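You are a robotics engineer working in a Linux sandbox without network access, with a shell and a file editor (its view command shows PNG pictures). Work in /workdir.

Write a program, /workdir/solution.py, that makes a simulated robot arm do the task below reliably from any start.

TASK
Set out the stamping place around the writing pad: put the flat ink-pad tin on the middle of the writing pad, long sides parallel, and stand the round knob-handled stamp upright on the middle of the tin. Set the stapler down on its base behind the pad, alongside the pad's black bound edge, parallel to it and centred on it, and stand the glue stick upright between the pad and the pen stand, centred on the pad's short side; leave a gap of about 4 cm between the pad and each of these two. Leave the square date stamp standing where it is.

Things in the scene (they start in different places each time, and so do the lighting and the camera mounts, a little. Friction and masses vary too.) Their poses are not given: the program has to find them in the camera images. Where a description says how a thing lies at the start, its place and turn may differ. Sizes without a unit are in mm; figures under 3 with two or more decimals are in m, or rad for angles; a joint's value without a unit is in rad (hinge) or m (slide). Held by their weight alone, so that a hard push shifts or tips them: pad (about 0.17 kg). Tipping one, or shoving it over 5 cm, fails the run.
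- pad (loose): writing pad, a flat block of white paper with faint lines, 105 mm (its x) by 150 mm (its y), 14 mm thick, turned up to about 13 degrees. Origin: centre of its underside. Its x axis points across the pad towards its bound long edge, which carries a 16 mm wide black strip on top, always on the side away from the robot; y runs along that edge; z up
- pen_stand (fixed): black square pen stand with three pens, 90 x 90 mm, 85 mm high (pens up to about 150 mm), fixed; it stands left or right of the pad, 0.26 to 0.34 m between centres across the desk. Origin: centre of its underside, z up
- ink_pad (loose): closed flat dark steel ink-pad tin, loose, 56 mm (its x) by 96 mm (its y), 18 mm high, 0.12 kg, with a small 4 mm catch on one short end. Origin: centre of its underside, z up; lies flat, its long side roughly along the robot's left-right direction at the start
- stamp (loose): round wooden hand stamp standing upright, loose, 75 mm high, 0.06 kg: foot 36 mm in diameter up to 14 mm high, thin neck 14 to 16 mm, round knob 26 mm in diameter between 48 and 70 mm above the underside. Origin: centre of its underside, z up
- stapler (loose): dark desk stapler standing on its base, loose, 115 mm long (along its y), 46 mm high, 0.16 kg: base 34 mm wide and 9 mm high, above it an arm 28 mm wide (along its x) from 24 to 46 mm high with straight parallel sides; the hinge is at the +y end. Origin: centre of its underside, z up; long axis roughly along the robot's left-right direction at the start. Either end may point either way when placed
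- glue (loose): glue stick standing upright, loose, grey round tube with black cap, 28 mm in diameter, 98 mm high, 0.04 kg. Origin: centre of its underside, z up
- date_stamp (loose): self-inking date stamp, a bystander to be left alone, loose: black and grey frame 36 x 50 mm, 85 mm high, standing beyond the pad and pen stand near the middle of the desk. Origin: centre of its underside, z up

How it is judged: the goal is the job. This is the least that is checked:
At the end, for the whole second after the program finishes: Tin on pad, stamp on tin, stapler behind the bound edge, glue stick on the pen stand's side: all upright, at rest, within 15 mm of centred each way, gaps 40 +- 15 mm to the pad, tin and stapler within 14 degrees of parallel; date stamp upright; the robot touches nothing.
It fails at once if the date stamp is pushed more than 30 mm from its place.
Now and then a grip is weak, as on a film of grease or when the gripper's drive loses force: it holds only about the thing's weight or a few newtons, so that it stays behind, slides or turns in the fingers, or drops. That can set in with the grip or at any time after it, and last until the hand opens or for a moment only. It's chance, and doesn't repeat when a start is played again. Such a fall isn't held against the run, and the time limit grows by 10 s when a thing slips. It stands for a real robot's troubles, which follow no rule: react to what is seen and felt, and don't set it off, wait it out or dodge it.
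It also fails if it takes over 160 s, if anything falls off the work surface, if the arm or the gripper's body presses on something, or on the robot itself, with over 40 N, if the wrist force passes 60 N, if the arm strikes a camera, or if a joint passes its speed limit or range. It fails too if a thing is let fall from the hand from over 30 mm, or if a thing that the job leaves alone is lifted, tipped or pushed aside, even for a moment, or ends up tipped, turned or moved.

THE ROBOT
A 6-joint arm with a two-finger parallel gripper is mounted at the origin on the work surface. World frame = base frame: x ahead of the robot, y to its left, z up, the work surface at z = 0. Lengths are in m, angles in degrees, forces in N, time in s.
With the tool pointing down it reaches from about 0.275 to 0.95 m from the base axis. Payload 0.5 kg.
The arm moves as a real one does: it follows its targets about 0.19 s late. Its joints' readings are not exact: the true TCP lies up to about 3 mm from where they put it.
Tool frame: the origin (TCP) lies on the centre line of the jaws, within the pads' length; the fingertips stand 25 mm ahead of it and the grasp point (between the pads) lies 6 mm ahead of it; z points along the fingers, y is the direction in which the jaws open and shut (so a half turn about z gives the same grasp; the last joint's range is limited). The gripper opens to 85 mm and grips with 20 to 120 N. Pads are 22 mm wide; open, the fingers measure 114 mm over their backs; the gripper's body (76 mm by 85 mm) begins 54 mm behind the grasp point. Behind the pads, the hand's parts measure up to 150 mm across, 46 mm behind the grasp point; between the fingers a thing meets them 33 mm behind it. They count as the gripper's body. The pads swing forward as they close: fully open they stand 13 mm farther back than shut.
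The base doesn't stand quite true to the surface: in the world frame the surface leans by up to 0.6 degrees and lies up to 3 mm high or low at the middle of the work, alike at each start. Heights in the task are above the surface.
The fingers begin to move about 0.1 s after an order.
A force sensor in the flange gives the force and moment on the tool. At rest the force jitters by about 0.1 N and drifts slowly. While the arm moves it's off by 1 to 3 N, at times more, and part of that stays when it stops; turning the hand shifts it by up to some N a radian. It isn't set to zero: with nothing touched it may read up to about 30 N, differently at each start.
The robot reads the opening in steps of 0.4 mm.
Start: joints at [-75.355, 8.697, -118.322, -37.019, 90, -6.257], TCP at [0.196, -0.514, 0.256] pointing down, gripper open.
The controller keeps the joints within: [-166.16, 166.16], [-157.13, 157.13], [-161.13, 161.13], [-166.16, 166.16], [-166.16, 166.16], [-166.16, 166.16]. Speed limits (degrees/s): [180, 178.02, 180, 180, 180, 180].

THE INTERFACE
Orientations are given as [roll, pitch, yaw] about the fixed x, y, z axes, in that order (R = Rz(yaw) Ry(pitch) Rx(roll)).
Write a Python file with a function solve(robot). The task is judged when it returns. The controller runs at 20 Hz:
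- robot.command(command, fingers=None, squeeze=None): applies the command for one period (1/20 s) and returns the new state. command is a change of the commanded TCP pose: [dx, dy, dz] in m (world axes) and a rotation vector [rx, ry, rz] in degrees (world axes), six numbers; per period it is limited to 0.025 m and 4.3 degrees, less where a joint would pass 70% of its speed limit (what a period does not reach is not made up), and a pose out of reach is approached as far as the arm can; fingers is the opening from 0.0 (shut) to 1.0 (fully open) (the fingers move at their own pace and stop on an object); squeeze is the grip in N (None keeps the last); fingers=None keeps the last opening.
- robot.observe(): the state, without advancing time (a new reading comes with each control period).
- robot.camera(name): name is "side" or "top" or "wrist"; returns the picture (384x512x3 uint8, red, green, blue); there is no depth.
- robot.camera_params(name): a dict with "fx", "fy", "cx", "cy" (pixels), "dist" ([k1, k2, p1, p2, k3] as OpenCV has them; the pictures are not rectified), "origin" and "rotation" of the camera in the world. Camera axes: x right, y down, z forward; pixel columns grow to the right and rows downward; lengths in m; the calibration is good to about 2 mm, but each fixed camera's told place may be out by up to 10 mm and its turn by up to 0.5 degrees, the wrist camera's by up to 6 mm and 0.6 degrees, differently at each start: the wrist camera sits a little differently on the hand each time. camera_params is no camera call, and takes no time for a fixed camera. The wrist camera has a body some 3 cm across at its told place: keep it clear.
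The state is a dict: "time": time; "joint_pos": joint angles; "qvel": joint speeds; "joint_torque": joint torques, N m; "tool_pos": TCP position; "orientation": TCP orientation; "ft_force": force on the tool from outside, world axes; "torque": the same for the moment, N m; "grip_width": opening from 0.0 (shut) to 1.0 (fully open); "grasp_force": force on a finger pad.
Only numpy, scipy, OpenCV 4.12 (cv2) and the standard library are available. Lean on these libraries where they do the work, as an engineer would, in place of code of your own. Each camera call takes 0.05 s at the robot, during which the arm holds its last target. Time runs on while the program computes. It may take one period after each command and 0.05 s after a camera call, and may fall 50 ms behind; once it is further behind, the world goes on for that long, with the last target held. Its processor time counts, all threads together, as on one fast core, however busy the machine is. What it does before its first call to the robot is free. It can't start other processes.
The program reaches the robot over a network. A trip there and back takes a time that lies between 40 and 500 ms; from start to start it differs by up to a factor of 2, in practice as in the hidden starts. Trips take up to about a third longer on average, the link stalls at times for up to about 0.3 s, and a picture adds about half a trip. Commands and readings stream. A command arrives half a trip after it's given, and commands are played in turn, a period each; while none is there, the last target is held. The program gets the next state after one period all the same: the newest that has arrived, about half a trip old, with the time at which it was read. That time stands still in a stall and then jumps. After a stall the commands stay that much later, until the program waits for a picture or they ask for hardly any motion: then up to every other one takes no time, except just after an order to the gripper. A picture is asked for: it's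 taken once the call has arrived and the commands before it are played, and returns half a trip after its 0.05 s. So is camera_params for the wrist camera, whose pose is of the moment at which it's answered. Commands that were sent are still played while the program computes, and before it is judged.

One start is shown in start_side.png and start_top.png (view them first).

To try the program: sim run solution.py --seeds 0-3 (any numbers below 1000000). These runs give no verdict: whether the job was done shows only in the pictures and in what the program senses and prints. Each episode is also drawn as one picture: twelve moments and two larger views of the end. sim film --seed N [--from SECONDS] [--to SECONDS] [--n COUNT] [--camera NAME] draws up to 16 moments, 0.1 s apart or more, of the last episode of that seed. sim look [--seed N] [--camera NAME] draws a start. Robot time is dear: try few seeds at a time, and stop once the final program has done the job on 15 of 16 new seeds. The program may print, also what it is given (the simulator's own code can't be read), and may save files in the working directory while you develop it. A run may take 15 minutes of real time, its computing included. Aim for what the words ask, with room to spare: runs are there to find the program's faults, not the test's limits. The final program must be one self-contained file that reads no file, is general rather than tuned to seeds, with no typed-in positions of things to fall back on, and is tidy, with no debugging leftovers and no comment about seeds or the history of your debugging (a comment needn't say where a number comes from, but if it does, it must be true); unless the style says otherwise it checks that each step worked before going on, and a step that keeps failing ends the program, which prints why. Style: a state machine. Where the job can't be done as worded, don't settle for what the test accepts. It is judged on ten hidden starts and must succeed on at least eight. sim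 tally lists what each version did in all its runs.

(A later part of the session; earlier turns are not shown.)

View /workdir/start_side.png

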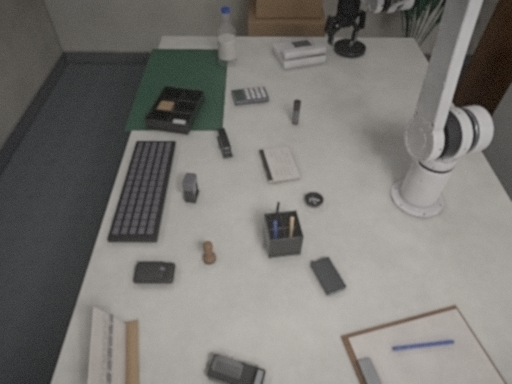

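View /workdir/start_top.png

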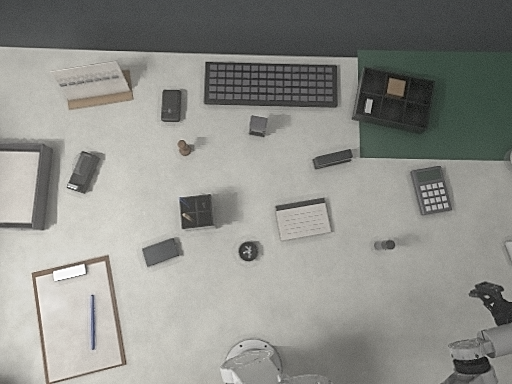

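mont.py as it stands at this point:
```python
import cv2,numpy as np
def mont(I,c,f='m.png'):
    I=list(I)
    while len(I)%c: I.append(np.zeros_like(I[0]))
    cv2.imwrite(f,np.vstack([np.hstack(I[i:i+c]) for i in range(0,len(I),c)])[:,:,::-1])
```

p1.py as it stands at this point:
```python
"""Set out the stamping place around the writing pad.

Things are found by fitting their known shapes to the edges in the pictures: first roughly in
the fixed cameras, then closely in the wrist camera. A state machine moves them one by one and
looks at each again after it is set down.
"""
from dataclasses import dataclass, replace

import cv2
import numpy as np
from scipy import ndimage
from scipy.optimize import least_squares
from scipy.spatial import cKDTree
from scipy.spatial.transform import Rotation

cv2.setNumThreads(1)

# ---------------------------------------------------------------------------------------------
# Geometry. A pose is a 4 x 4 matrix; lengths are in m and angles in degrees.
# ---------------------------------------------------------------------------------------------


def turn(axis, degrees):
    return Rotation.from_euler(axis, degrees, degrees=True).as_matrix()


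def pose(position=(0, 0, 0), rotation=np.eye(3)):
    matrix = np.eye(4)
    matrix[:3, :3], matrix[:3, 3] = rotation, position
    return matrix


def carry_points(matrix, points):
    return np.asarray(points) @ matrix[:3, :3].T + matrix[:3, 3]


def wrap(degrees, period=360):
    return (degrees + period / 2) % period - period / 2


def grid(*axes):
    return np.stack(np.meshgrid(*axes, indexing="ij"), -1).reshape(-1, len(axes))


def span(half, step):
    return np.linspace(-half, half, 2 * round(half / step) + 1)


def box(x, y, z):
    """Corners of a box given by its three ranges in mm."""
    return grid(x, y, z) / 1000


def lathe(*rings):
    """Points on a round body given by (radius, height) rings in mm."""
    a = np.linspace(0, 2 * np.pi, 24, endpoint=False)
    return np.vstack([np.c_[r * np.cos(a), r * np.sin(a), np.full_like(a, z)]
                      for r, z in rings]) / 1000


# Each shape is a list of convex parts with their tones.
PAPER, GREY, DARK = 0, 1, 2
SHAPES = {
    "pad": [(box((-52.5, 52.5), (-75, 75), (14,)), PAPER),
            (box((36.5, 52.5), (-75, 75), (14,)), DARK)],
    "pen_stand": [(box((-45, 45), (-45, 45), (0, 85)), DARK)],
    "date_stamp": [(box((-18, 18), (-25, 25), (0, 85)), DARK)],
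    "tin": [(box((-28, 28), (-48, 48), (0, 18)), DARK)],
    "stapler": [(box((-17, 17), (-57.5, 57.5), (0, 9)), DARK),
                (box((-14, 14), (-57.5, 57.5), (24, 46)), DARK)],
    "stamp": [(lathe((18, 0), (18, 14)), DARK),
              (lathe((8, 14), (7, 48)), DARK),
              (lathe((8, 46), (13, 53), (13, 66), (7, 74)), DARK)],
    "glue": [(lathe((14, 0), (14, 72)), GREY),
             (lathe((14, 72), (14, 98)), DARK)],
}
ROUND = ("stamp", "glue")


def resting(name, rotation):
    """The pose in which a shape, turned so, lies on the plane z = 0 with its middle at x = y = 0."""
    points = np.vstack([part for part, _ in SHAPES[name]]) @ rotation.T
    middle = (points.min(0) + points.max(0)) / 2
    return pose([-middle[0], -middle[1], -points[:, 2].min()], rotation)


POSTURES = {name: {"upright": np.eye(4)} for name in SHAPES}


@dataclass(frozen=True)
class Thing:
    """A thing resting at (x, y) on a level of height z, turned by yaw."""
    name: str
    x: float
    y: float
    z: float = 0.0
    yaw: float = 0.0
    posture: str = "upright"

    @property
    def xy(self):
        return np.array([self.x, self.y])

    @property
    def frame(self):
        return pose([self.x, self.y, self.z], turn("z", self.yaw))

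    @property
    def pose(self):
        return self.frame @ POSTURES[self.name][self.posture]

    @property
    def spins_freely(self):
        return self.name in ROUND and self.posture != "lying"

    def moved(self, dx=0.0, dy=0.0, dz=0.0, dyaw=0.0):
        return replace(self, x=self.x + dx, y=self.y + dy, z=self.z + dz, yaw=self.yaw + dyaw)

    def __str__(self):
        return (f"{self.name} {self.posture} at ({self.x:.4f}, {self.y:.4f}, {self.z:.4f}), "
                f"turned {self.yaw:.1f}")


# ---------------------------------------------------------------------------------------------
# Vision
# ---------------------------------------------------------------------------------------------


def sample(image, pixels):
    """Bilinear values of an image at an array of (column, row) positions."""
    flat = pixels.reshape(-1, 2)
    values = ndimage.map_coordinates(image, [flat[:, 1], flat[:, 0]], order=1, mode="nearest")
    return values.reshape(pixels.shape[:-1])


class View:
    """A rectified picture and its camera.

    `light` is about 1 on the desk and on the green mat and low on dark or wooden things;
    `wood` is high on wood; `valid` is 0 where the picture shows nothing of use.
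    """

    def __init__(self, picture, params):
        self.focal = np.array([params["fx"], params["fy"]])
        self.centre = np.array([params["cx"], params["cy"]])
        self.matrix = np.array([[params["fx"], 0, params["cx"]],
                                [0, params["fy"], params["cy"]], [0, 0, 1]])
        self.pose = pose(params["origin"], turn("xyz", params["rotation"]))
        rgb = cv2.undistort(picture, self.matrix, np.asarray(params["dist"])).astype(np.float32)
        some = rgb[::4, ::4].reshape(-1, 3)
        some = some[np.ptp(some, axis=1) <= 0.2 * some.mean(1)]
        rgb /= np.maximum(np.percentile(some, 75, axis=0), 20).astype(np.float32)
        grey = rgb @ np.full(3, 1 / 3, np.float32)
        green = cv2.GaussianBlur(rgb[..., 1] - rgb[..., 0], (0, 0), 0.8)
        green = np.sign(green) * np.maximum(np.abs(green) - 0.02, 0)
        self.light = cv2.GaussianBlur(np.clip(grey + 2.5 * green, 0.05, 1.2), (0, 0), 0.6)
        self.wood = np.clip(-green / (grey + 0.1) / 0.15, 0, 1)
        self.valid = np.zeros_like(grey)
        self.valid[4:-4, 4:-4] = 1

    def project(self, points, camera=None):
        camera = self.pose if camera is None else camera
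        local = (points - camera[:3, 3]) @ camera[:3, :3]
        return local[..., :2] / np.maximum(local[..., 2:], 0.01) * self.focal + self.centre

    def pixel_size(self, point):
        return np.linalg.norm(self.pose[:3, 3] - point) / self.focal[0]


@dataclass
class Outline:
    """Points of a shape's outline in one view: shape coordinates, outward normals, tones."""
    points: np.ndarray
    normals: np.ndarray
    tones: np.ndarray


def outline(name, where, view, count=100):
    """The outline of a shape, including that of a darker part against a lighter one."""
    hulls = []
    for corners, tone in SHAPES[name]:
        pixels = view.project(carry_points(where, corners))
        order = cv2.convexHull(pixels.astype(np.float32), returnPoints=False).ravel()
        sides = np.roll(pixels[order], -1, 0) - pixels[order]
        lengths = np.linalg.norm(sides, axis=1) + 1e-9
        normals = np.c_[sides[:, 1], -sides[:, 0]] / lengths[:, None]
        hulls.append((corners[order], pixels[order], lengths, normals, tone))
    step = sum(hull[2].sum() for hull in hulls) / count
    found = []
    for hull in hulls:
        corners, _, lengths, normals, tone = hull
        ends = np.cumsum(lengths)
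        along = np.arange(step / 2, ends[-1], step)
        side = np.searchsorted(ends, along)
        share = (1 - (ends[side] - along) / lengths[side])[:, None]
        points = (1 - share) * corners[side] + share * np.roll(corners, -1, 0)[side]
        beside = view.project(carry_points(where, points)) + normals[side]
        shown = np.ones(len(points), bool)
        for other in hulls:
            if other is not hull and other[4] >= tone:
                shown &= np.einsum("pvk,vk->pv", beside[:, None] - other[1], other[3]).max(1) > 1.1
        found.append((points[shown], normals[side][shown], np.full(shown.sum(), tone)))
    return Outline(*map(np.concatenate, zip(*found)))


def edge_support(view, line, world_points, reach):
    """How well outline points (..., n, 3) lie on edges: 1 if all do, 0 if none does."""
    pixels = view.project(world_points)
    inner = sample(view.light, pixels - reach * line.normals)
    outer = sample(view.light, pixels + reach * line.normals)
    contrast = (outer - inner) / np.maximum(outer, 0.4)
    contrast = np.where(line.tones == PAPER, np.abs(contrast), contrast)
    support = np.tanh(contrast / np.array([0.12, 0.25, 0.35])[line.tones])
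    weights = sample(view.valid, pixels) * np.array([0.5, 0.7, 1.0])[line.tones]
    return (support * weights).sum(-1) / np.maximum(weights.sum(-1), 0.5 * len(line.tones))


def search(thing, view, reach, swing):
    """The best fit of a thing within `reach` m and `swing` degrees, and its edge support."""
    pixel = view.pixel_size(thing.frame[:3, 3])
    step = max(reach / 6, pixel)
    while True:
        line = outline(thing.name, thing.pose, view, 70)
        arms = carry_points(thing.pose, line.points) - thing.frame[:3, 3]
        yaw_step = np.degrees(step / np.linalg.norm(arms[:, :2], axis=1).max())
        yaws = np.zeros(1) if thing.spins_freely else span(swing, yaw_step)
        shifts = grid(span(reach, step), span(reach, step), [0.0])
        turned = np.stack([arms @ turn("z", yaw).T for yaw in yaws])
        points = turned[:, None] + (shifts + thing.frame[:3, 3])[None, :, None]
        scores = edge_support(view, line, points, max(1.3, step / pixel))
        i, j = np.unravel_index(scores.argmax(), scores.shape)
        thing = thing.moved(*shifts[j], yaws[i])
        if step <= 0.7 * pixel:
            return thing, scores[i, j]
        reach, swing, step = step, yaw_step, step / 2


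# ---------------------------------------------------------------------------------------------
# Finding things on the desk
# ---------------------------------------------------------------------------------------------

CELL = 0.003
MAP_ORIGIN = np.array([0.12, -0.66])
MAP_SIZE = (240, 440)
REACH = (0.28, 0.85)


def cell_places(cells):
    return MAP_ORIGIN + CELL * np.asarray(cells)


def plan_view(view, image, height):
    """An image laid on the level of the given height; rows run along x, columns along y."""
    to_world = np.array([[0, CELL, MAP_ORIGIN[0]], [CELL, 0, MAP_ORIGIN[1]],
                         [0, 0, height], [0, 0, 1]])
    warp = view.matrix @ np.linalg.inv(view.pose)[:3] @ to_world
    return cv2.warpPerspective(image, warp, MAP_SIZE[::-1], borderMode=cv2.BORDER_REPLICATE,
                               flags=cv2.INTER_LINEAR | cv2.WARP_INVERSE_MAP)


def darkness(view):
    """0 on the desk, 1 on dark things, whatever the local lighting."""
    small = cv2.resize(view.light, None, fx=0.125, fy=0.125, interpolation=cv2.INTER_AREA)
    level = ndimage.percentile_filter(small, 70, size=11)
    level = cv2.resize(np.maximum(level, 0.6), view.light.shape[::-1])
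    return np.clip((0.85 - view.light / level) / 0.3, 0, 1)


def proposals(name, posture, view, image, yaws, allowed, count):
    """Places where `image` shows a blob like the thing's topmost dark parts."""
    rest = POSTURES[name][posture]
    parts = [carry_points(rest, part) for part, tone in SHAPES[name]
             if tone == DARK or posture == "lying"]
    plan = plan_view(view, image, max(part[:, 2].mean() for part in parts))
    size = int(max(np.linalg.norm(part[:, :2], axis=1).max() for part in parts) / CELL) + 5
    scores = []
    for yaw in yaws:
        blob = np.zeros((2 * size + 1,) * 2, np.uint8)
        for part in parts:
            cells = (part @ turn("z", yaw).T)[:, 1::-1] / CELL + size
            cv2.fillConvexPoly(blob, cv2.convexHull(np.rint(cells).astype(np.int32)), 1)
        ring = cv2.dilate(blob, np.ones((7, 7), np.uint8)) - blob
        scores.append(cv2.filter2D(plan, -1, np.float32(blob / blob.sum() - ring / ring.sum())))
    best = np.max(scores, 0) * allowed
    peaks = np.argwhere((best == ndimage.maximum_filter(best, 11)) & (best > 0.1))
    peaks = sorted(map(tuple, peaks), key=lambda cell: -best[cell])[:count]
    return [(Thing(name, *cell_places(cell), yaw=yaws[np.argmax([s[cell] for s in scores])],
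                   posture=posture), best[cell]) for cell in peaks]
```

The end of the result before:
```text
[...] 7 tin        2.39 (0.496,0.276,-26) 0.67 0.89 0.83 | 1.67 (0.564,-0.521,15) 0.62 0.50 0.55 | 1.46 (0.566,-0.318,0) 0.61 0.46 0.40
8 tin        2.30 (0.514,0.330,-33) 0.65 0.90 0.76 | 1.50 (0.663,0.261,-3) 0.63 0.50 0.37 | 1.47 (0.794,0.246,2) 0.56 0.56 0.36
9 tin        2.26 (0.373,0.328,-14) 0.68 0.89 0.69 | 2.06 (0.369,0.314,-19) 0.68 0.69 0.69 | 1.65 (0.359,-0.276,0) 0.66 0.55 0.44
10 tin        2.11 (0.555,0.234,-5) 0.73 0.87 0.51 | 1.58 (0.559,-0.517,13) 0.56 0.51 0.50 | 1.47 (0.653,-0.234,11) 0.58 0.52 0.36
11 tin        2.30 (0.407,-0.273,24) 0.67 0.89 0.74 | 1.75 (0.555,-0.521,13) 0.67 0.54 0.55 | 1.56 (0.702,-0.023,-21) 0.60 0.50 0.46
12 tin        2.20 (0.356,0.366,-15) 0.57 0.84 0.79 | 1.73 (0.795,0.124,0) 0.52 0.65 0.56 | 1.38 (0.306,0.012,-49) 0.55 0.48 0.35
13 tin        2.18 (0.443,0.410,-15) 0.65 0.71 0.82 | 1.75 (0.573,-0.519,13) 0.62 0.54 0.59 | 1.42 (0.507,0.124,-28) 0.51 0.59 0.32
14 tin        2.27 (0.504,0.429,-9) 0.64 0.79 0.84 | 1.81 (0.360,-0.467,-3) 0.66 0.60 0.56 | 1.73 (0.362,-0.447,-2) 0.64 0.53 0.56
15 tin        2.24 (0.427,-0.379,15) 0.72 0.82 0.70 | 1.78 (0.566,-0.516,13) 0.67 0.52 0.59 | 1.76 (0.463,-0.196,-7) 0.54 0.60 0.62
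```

```bash
cd /workdir; python3 - <<'E'
s=open('p1.py').read()
a=s.index('    flat = pixels.reshape(-1, 2)'); b=s.index('class View')
s=s[:a]+'''    rows = np.ascontiguousarray(pixels, np.float32).reshape(-1, pixels.shape[-2], 2)
    values = cv2.remap(image, rows, None, cv2.INTER_LINEAR, borderMode=cv2.BORDER_REPLICATE)
    return values.reshape(pixels.shape[:-1])


'''+s[b:]
s=s.replace("grey + 2.5 * green","grey + 3 * green")
s=s.replace('''posture=posture), best[cell]) for cell in peaks]''','''posture=posture), best[cell]) for cell in peaks]


def footprint_distance(thing, places):
    """Distance of (x, y) places from the rectangle that a thing covers."""
    points = carry_points(POSTURES[thing.name][thing.posture],
                          np.vstack([part for part, _ in SHAPES[thing.name]]))[:, :2]
    local = (places - thing.xy) @ turn("z", thing.yaw)[:2, :2]
    outside = np.maximum(np.maximum(points.min(0) - local, local - points.max(0)), 0)
    return np.linalg.norm(outside, axis=-1)


def detect(name, top, side, allowed, swing, postures=("upright",)):
    """Candidates for a thing in the fixed cameras, as (score, thing), the best first."""
    image = top.wood if name == "stamp" else darkness(top)
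    ranked = []
    for posture in postures:
        yaws = [0.0] if Thing(name, 0, 0, posture=posture).spins_freely else span(swing, 10)
        rough = []
        for thing, blob in proposals(name, posture, top, image, yaws, allowed, 20):
            thing, support = search(thing, top, 0.009, 5)
            rough.append((blob + 2 * support, thing))
        for score, thing in sorted(rough, key=lambda entry: -entry[0])[:4]:
            ranked.append(((score + search(thing, side, 0.02, 0)[1]) / 4, thing))
    return sorted(ranked, key=lambda entry: -entry[0])


def survey(top, side):
    """Candidates for every thing at the start, using what the task says of the layout."""
    found = {}
    free = REACHABLE.copy()
    for name, swing in (("pad", 20), ("stamp", 0), ("pen_stand", 40), ("stapler", 50),
                        ("tin", 50), ("date_stamp", 90), ("glue", 0)):
        allowed = free
        if name == "pen_stand":
            offset = np.abs(PLACES - found["pad"][0].xy)
            allowed = free & (np.abs(offset[..., 1] - 0.30) < 0.07) & (offset[..., 0] < 0.15)
        if name == "date_stamp":
            allowed = (free & (PLACES[..., 0] > found["pad"][0].x)
                       & (np.abs(PLACES[..., 1]) < 0.15))
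        ranked = detect(name, top, side, allowed, swing)
        if DEBUG: print(name.ljust(10),' | '.join(f'{a:.2f} ({th.x:.3f},{th.y:.3f},{th.yaw:.0f})' for a,th in ranked[:3]))
        found[name] = [thing for _, thing in ranked]
        if not ranked:
            raise Failure(f"no {name} is seen on the desk")
        free &= footprint_distance(found[name][0], PLACES) > 0.012
    return found
''')
s=s.replace('''def cell_places(cells):
    return MAP_ORIGIN + CELL * np.asarray(cells)
''','')
s=s.replace("REACH = (0.28, 0.85)\n",'''PLACES = (MAP_ORIGIN + CELL * grid(*map(range, MAP_SIZE))).reshape(*MAP_SIZE, 2)
REACH = (0.28, 0.85)
REACHABLE = np.digitize(np.linalg.norm(PLACES, axis=2), REACH) == 1
''').replace("*cell_places(cell)","*PLACES[cell]")
s=s.replace("cv2.setNumThreads(1)\n",'''cv2.setNumThreads(1)
DEBUG = True


class Failure(Exception):
    """The job cannot go on; the message says why."""

''')
open('p1.py','w').write(s)
E
cat > t.py <<'E'
from p1 import *
from mont import *;import pickle,glob,time
def draw(im,th,v,c,s=1,o=(0,0)):
    l=outline(th.name,th.pose,v)
    for p in v.project(carry_points(th.pose,l.points)): cv2.circle(im,tuple(np.int32(np.rint((p-o+0.5)*s-0.5))),0,c,-1)
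if __name__=='__main__':
  I=[]
  for i in range(16):
    d=pickle.load(open(f'd/s{i}.pk','rb'))
    t=time.time()
    T=View(*d['top']);S=View(*d['side'])
    f=survey(T,S)
    print('t',time.time()-t)
    im=cv2.undistort(d['top'][0],T.matrix,d['top'][1]['dist'])
    for (n,c),col in zip(f.items(),[(255,0,0),(0,255,0),(0,0,255),(255,255,0),(0,255,255),(255,0,255),(255,128,0)]): draw(im,c[0],T,col)
    I.append(im[70:310,30:490])
  mont(I,4)
E
OMP_NUM_THREADS=1 python3 t.py | sort -s -k1,1
```

View /workdir/m.png

```text
date_stamp 0.69 (0.693,0.039,8) | 0.65 (0.696,0.039,8) | 0.45 (0.797,0.140,-90)
date_stamp 0.76 (0.640,0.015,5) | 0.73 (0.639,0.015,5) | 0.47 (0.768,0.148,-5)
date_stamp 0.67 (0.717,-0.025,-15) | 0.66 (0.720,-0.027,-13) | 0.46 (0.801,0.144,-93)
date_stamp 0.59 (0.699,0.009,21) | 0.50 (0.813,0.138,-92) | 0.46 (0.790,0.135,-87)
date_stamp 0.63 (0.681,0.021,-17) | 0.43 (0.780,0.136,-90) | 0.39 (0.777,-0.015,-89)
date_stamp 0.73 (0.687,0.019,-3) | 0.69 (0.684,0.020,-2) | 0.50 (0.791,0.140,-91)
date_stamp 0.61 (0.681,-0.031,-10) | 0.61 (0.680,-0.031,-10) | 0.45 (0.786,0.141,-95)
date_stamp 0.66 (0.690,0.045,-7) | 0.44 (0.788,0.141,-92) | 0.40 (0.834,0.141,11)
date_stamp 0.62 (0.714,-0.009,-12) | 0.62 (0.717,-0.009,-12) | 0.51 (0.813,0.138,-95)
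date_stamp 0.66 (0.705,0.003,-2) | 0.42 (0.801,0.144,-90) | 0.40 (0.800,0.041,-91)
date_stamp 0.63 (0.692,0.003,2) | 0.61 (0.693,0.003,2) | 0.43 (0.790,0.139,-89)
date_stamp 0.70 (0.696,-0.001,-23) | 0.40 (0.777,0.143,-90) | 0.32 (0.779,0.038,-91)
date_stamp 0.52 (0.716,0.009,9) | 0.43 (0.837,-0.020,3) | 0.42 (0.835,-0.119,0)
date_stamp 0.70 (0.708,-0.006,-5) | 0.69 (0.708,-0.006,-5) | 0.39 (0.803,-0.008,-89)
date_stamp 0.67 (0.708,-0.022,27) | 0.53 (0.701,-0.030,81) | 0.41 (0.789,-0.002,-89)
date_stamp 0.70 (0.693,-0.009,5) | 0.60 (0.687,-0.009,9) | 0.38 (0.772,0.141,-5)
glue       0.73 (0.642,-0.228,0) | 0.58 (0.606,0.300,0) | 0.53 (0.330,0.036,0)
glue       0.81 (0.598,0.222,0) | 0.65 (0.331,0.368,0) | 0.61 (0.585,0.215,0)
glue       0.79 (0.626,0.239,0) | 0.57 (0.618,-0.308,0) | 0.53 (0.764,-0.303,0)
glue       0.76 (0.362,-0.429,0) | 0.61 (0.561,0.372,0) | 0.54 (0.326,0.028,0)
glue       0.77 (0.428,0.329,0) | 0.61 (0.546,0.261,0) | 0.53 (0.317,0.036,0)
glue       0.76 (0.414,-0.408,0) | 0.64 (0.591,0.356,0) | 0.50 (0.745,-0.301,0)
glue       0.75 (0.573,0.368,0) | 0.64 (0.414,-0.312,0) | 0.52 (0.319,0.031,0)
glue       0.78 (0.388,-0.429,0) | 0.67 (0.365,0.240,0) | 0.50 (0.750,-0.303,0)
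glue       0.64 (0.309,-0.335,0) | 0.64 (0.653,-0.294,0) | 0.53 (0.324,0.031,0)
glue       0.75 (0.667,0.226,0) | 0.52 (0.760,-0.300,0) | 0.52 (0.588,-0.279,0)
glue       0.71 (0.477,0.273,0) | 0.51 (0.747,-0.303,0) | 0.49 (0.322,0.034,0)
glue       0.76 (0.372,0.418,0) | 0.51 (0.739,-0.301,0) | 0.49 (0.310,0.033,0)
glue       0.68 (0.645,-0.303,0) | 0.61 (0.507,-0.276,0) | 0.52 (0.748,-0.297,0)
glue       0.74 (0.513,-0.285,0) | 0.59 (0.378,-0.309,0) | 0.50 (0.762,-0.300,0)
glue       0.66 (0.641,-0.276,0) | 0.65 (0.607,0.293,0) | 0.62 (0.369,-0.384,0)
glue       0.75 (0.518,0.317,0) | 0.48 (0.752,-0.297,0) | 0.41 (0.772,0.244,0)
pad        0.88 (0.570,0.138,-13) | 0.66 (0.748,-0.009,1) | 0.63 (0.828,0.095,-1)
pad        0.85 (0.473,-0.069,10) | 0.64 (0.232,0.506,12) | 0.57 (0.216,0.573,16)
pad        0.85 (0.507,0.224,-12) | 0.68 (0.753,-0.075,1) | 0.63 (0.832,0.097,0)
pad        0.88 (0.459,-0.245,3) | 0.69 (0.742,-0.044,1) | 0.67 (0.744,-0.019,1)
pad        0.85 (0.478,0.148,-11) | 0.61 (0.732,-0.031,1) | 0.61 (0.732,-0.026,-1)
pad        0.84 (0.444,-0.108,-5) | 0.60 (0.245,0.491,12) | 0.57 (0.726,0.078,0)
pad        0.74 (0.504,0.147,-3) | 0.66 (0.232,0.494,12) | 0.60 (0.220,0.543,15)
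pad        0.84 (0.419,-0.249,-7) | 0.64 (0.741,-0.003,0) | 0.61 (0.741,0.095,0)
pad        0.81 (0.543,0.082,8) | 0.67 (0.744,-0.057,-2) | 0.64 (0.744,-0.019,-1)
pad        0.85 (0.566,-0.172,7) | 0.66 (0.831,0.097,-1) | 0.65 (0.829,-0.054,-0)
pad        0.82 (0.514,0.065,-9) | 0.66 (0.740,-0.044,1) | 0.64 (0.739,-0.024,0)
pad        0.85 (0.570,0.139,-13) | 0.63 (0.730,-0.054,1) | 0.63 (0.228,0.489,12)
pad        0.88 (0.433,-0.145,-8) | 0.65 (0.819,-0.000,0) | 0.64 (0.819,-0.042,0)
pad        0.83 (0.439,-0.172,-7) | 0.64 (0.249,0.497,11) | 0.64 (0.831,0.099,-1)
pad        0.87 (0.570,-0.156,9) | 0.63 (0.819,-0.063,0) | 0.63 (0.739,0.018,0)
pad        0.86 (0.442,0.145,-11) | 0.64 (0.240,0.498,14) | 0.55 (0.225,0.558,15)
pen_stand  0.68 (0.576,-0.133,10) | 0.34 (0.561,0.484,-2) | 0.31 (0.549,0.507,-2)
pen_stand  0.69 (0.480,0.246,-5) | 0.60 (0.480,0.240,-0) | 0.39 (0.429,-0.375,10)
pen_stand  0.76 (0.522,-0.062,-20) | 0.38 (0.556,0.486,-10) | 0.37 (0.546,0.516,-10)
pen_stand  0.77 (0.461,0.050,-15) | 0.32 (0.539,-0.519,13) | 0.27 (0.564,-0.519,5)
pen_stand  0.72 (0.459,-0.154,-16) | 0.32 (0.540,0.477,-12) | 0.31 (0.531,0.504,-9)
pen_stand  0.70 (0.486,0.204,-21) | 0.31 (0.523,-0.486,15) | 0.25 (0.586,-0.339,-36)
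pen_stand  0.72 (0.526,-0.143,-9) | 0.23 (0.530,0.486,-2) | 0.08 (0.575,0.367,-22)
pen_stand  0.70 (0.430,0.051,14) | 0.37 (0.429,0.002,12) | 0.34 (0.534,-0.508,15)
pen_stand  0.69 (0.568,-0.240,-6) | 0.68 (0.567,-0.240,-6) | 0.67 (0.567,-0.240,-6)
pen_stand  0.62 (0.591,0.108,20) | 0.30 (0.541,-0.499,15) | 0.27 (0.480,-0.511,12)
pen_stand  0.70 (0.494,-0.237,16) | 0.69 (0.492,-0.236,16) | 0.25 (0.639,-0.211,-32)
pen_stand  0.75 (0.572,-0.143,-18) | 0.75 (0.573,-0.143,-16) | 0.35 (0.531,0.477,-14)
pen_stand  0.70 (0.430,0.177,-19) | 0.50 (0.426,0.162,-17) | 0.33 (0.522,0.222,22)
pen_stand  0.69 (0.480,0.122,-22) | 0.48 (0.467,0.105,-35) | 0.37 (0.548,-0.519,12)
pen_stand  0.76 (0.576,0.138,11) | 0.36 (0.554,0.129,-32) | 0.35 (0.532,-0.489,15)
pen_stand  0.68 (0.435,-0.178,-6) | 0.33 (0.550,0.510,-15) | 0.25 (0.516,0.501,-38)
stamp      0.85 (0.627,0.326,0) | 0.42 (0.561,-0.123,0) | 0.41 (0.298,0.447,0)
stamp      0.86 (0.334,0.387,0) | 0.48 (0.472,0.283,0) | 0.44 (0.284,0.456,0)
stamp      0.69 (0.637,-0.327,0) | 0.42 (0.300,0.450,0) | 0.42 (0.300,0.441,0)
stamp      0.81 (0.573,0.398,0) | 0.39 (0.291,0.432,0) | 0.33 (0.287,0.459,0)
stamp      0.83 (0.563,0.282,0) | 0.37 (0.288,0.444,0) | 0.34 (0.288,0.435,0)
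stamp      0.82 (0.611,0.377,0) | 0.41 (0.291,0.438,0) | 0.40 (0.293,0.444,0)
stamp      0.81 (0.419,-0.330,0) | 0.42 (0.286,0.432,0) | 0.41 (0.280,0.460,0)
stamp      0.82 (0.367,0.258,0) | 0.38 (0.287,0.441,0) | 0.36 (0.288,0.429,0)
stamp      0.82 (0.307,-0.354,0) | 0.41 (0.292,0.441,0) | 0.41 (0.292,0.435,0)
stamp      0.80 (0.605,-0.297,0) | 0.39 (0.302,0.450,0) | 0.36 (0.303,0.441,0)
stamp      0.78 (0.422,-0.323,0) | 0.37 (0.292,0.447,0) | 0.34 (0.249,0.603,0)
stamp      0.77 (0.639,-0.282,0) | 0.40 (0.568,-0.120,0) | 0.37 (0.279,0.435,0)
stamp      0.87 (0.519,-0.296,0) | 0.45 (0.294,0.450,0) | 0.45 (0.423,0.219,0)
stamp      0.80 (0.381,-0.330,0) | 0.42 (0.299,0.450,0) | 0.40 (0.298,0.444,0)
stamp      0.82 (0.626,0.311,0) | 0.40 (0.285,0.453,0) | 0.39 (0.286,0.444,0)
stamp      0.79 (0.534,-0.302,0) | 0.40 (0.290,0.447,0) | 0.39 (0.290,0.444,0)
stapler    0.85 (0.510,-0.350,2) | 0.64 (0.803,0.105,0) | 0.47 (0.386,0.338,-1)
stapler    0.77 (0.609,-0.236,40) | 0.50 (0.764,-0.167,2) | 0.47 (0.765,0.120,-5)
stapler    0.81 (0.377,0.263,-32) | 0.69 (0.807,0.106,0) | 0.56 (0.358,0.226,-22)
stapler    0.79 (0.618,-0.372,-18) | 0.47 (0.701,-0.034,3) | 0.46 (0.465,0.264,2)
stapler    0.80 (0.368,-0.327,-15) | 0.67 (0.786,0.104,0) | 0.51 (0.783,-0.203,0)
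stapler    0.80 (0.372,0.300,-15) | 0.47 (0.579,0.354,-50) | 0.44 (0.768,0.099,-2)
stapler    0.73 (0.629,-0.318,7) | 0.64 (0.792,0.105,0) | 0.57 (0.793,-0.189,2)
stapler    0.86 (0.572,-0.324,-2) | 0.67 (0.794,0.105,0) | 0.51 (0.795,-0.201,1)
stapler    0.82 (0.667,0.252,-2) | 0.66 (0.798,0.099,0) | 0.42 (0.505,0.336,-29)
stapler    0.70 (0.369,-0.266,-1) | 0.47 (0.360,0.324,-16) | 0.44 (0.687,-0.028,-12)
stapler    0.82 (0.655,-0.222,14) | 0.65 (0.795,0.105,-2) | 0.44 (0.545,0.223,-5)
stapler    0.74 (0.603,0.312,30) | 0.59 (0.783,0.105,0) | 0.51 (0.359,0.398,-20)
stapler    0.77 (0.557,0.251,15) | 0.44 (0.771,0.110,0) | 0.40 (0.360,0.345,-16)
stapler    0.82 (0.653,0.272,-28) | 0.63 (0.806,-0.180,0) | 0.43 (0.690,-0.037,-22)
stapler    0.79 (0.372,-0.452,0) | 0.68 (0.792,0.117,0) | 0.46 (0.606,0.274,-32)
stapler    0.76 (0.391,0.480,-19) | 0.45 (0.769,-0.177,0) | 0.39 (0.492,0.303,-50)
t 3.1370656490325928
t 3.1290769577026367
t 3.1223397254943848
t 3.1251871585845947
t 2.9801015853881836
t 3.0406975746154785
t 3.434839963912964
t 3.6432533264160156
t 3.7327046394348145
t 3.9178035259246826
t 3.784140110015869
t 3.558866024017334
t 3.520939588546753
t 3.524603843688965
t 3.3519036769866943
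t 3.544628620147705
tin        0.79 (0.375,0.344,0) | 0.72 (0.375,0.327,-2) | 0.65 (0.818,-0.202,-2)
tin        0.79 (0.456,-0.398,2) | 0.63 (0.785,0.132,0) | 0.59 (0.781,-0.186,-2)
tin        0.81 (0.533,-0.373,18) | 0.68 (0.825,0.123,0) | 0.63 (0.825,-0.201,0)
tin        0.81 (0.474,0.278,2) | 0.72 (0.474,0.260,0) | 0.70 (0.815,0.116,0)
tin        0.82 (0.597,-0.251,-8) | 0.68 (0.804,0.120,0) | 0.65 (0.801,-0.201,-2)
tin        0.60 (0.618,-0.355,22) | 0.59 (0.794,0.119,-2) | 0.55 (0.560,-0.521,15)
tin        0.76 (0.388,0.310,-5) | 0.67 (0.810,0.120,1) | 0.55 (0.566,-0.527,12)
tin        0.82 (0.496,0.276,-25) | 0.69 (0.812,0.122,2) | 0.66 (0.813,-0.201,-2)
tin        0.80 (0.514,0.330,-32) | 0.70 (0.816,0.116,0) | 0.65 (0.815,-0.208,0)
tin        0.79 (0.373,0.328,-15) | 0.69 (0.369,0.314,-18) | 0.50 (0.804,0.123,0)
tin        0.74 (0.555,0.234,-3) | 0.52 (0.559,-0.517,13) | 0.47 (0.788,0.249,-7)
tin        0.80 (0.407,-0.273,25) | 0.66 (0.801,0.121,2) | 0.62 (0.803,-0.201,0)
tin        0.76 (0.356,0.366,-15) | 0.59 (0.795,0.124,0) | 0.57 (0.791,-0.195,0)
tin        0.72 (0.443,0.410,-15) | 0.61 (0.824,-0.198,0) | 0.57 (0.573,-0.519,13)
tin        0.76 (0.504,0.429,-8) | 0.66 (0.810,0.132,2) | 0.56 (0.566,-0.515,13)
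tin        0.76 (0.427,-0.379,15) | 0.57 (0.566,-0.516,13) | 0.56 (0.795,-0.195,2)
```

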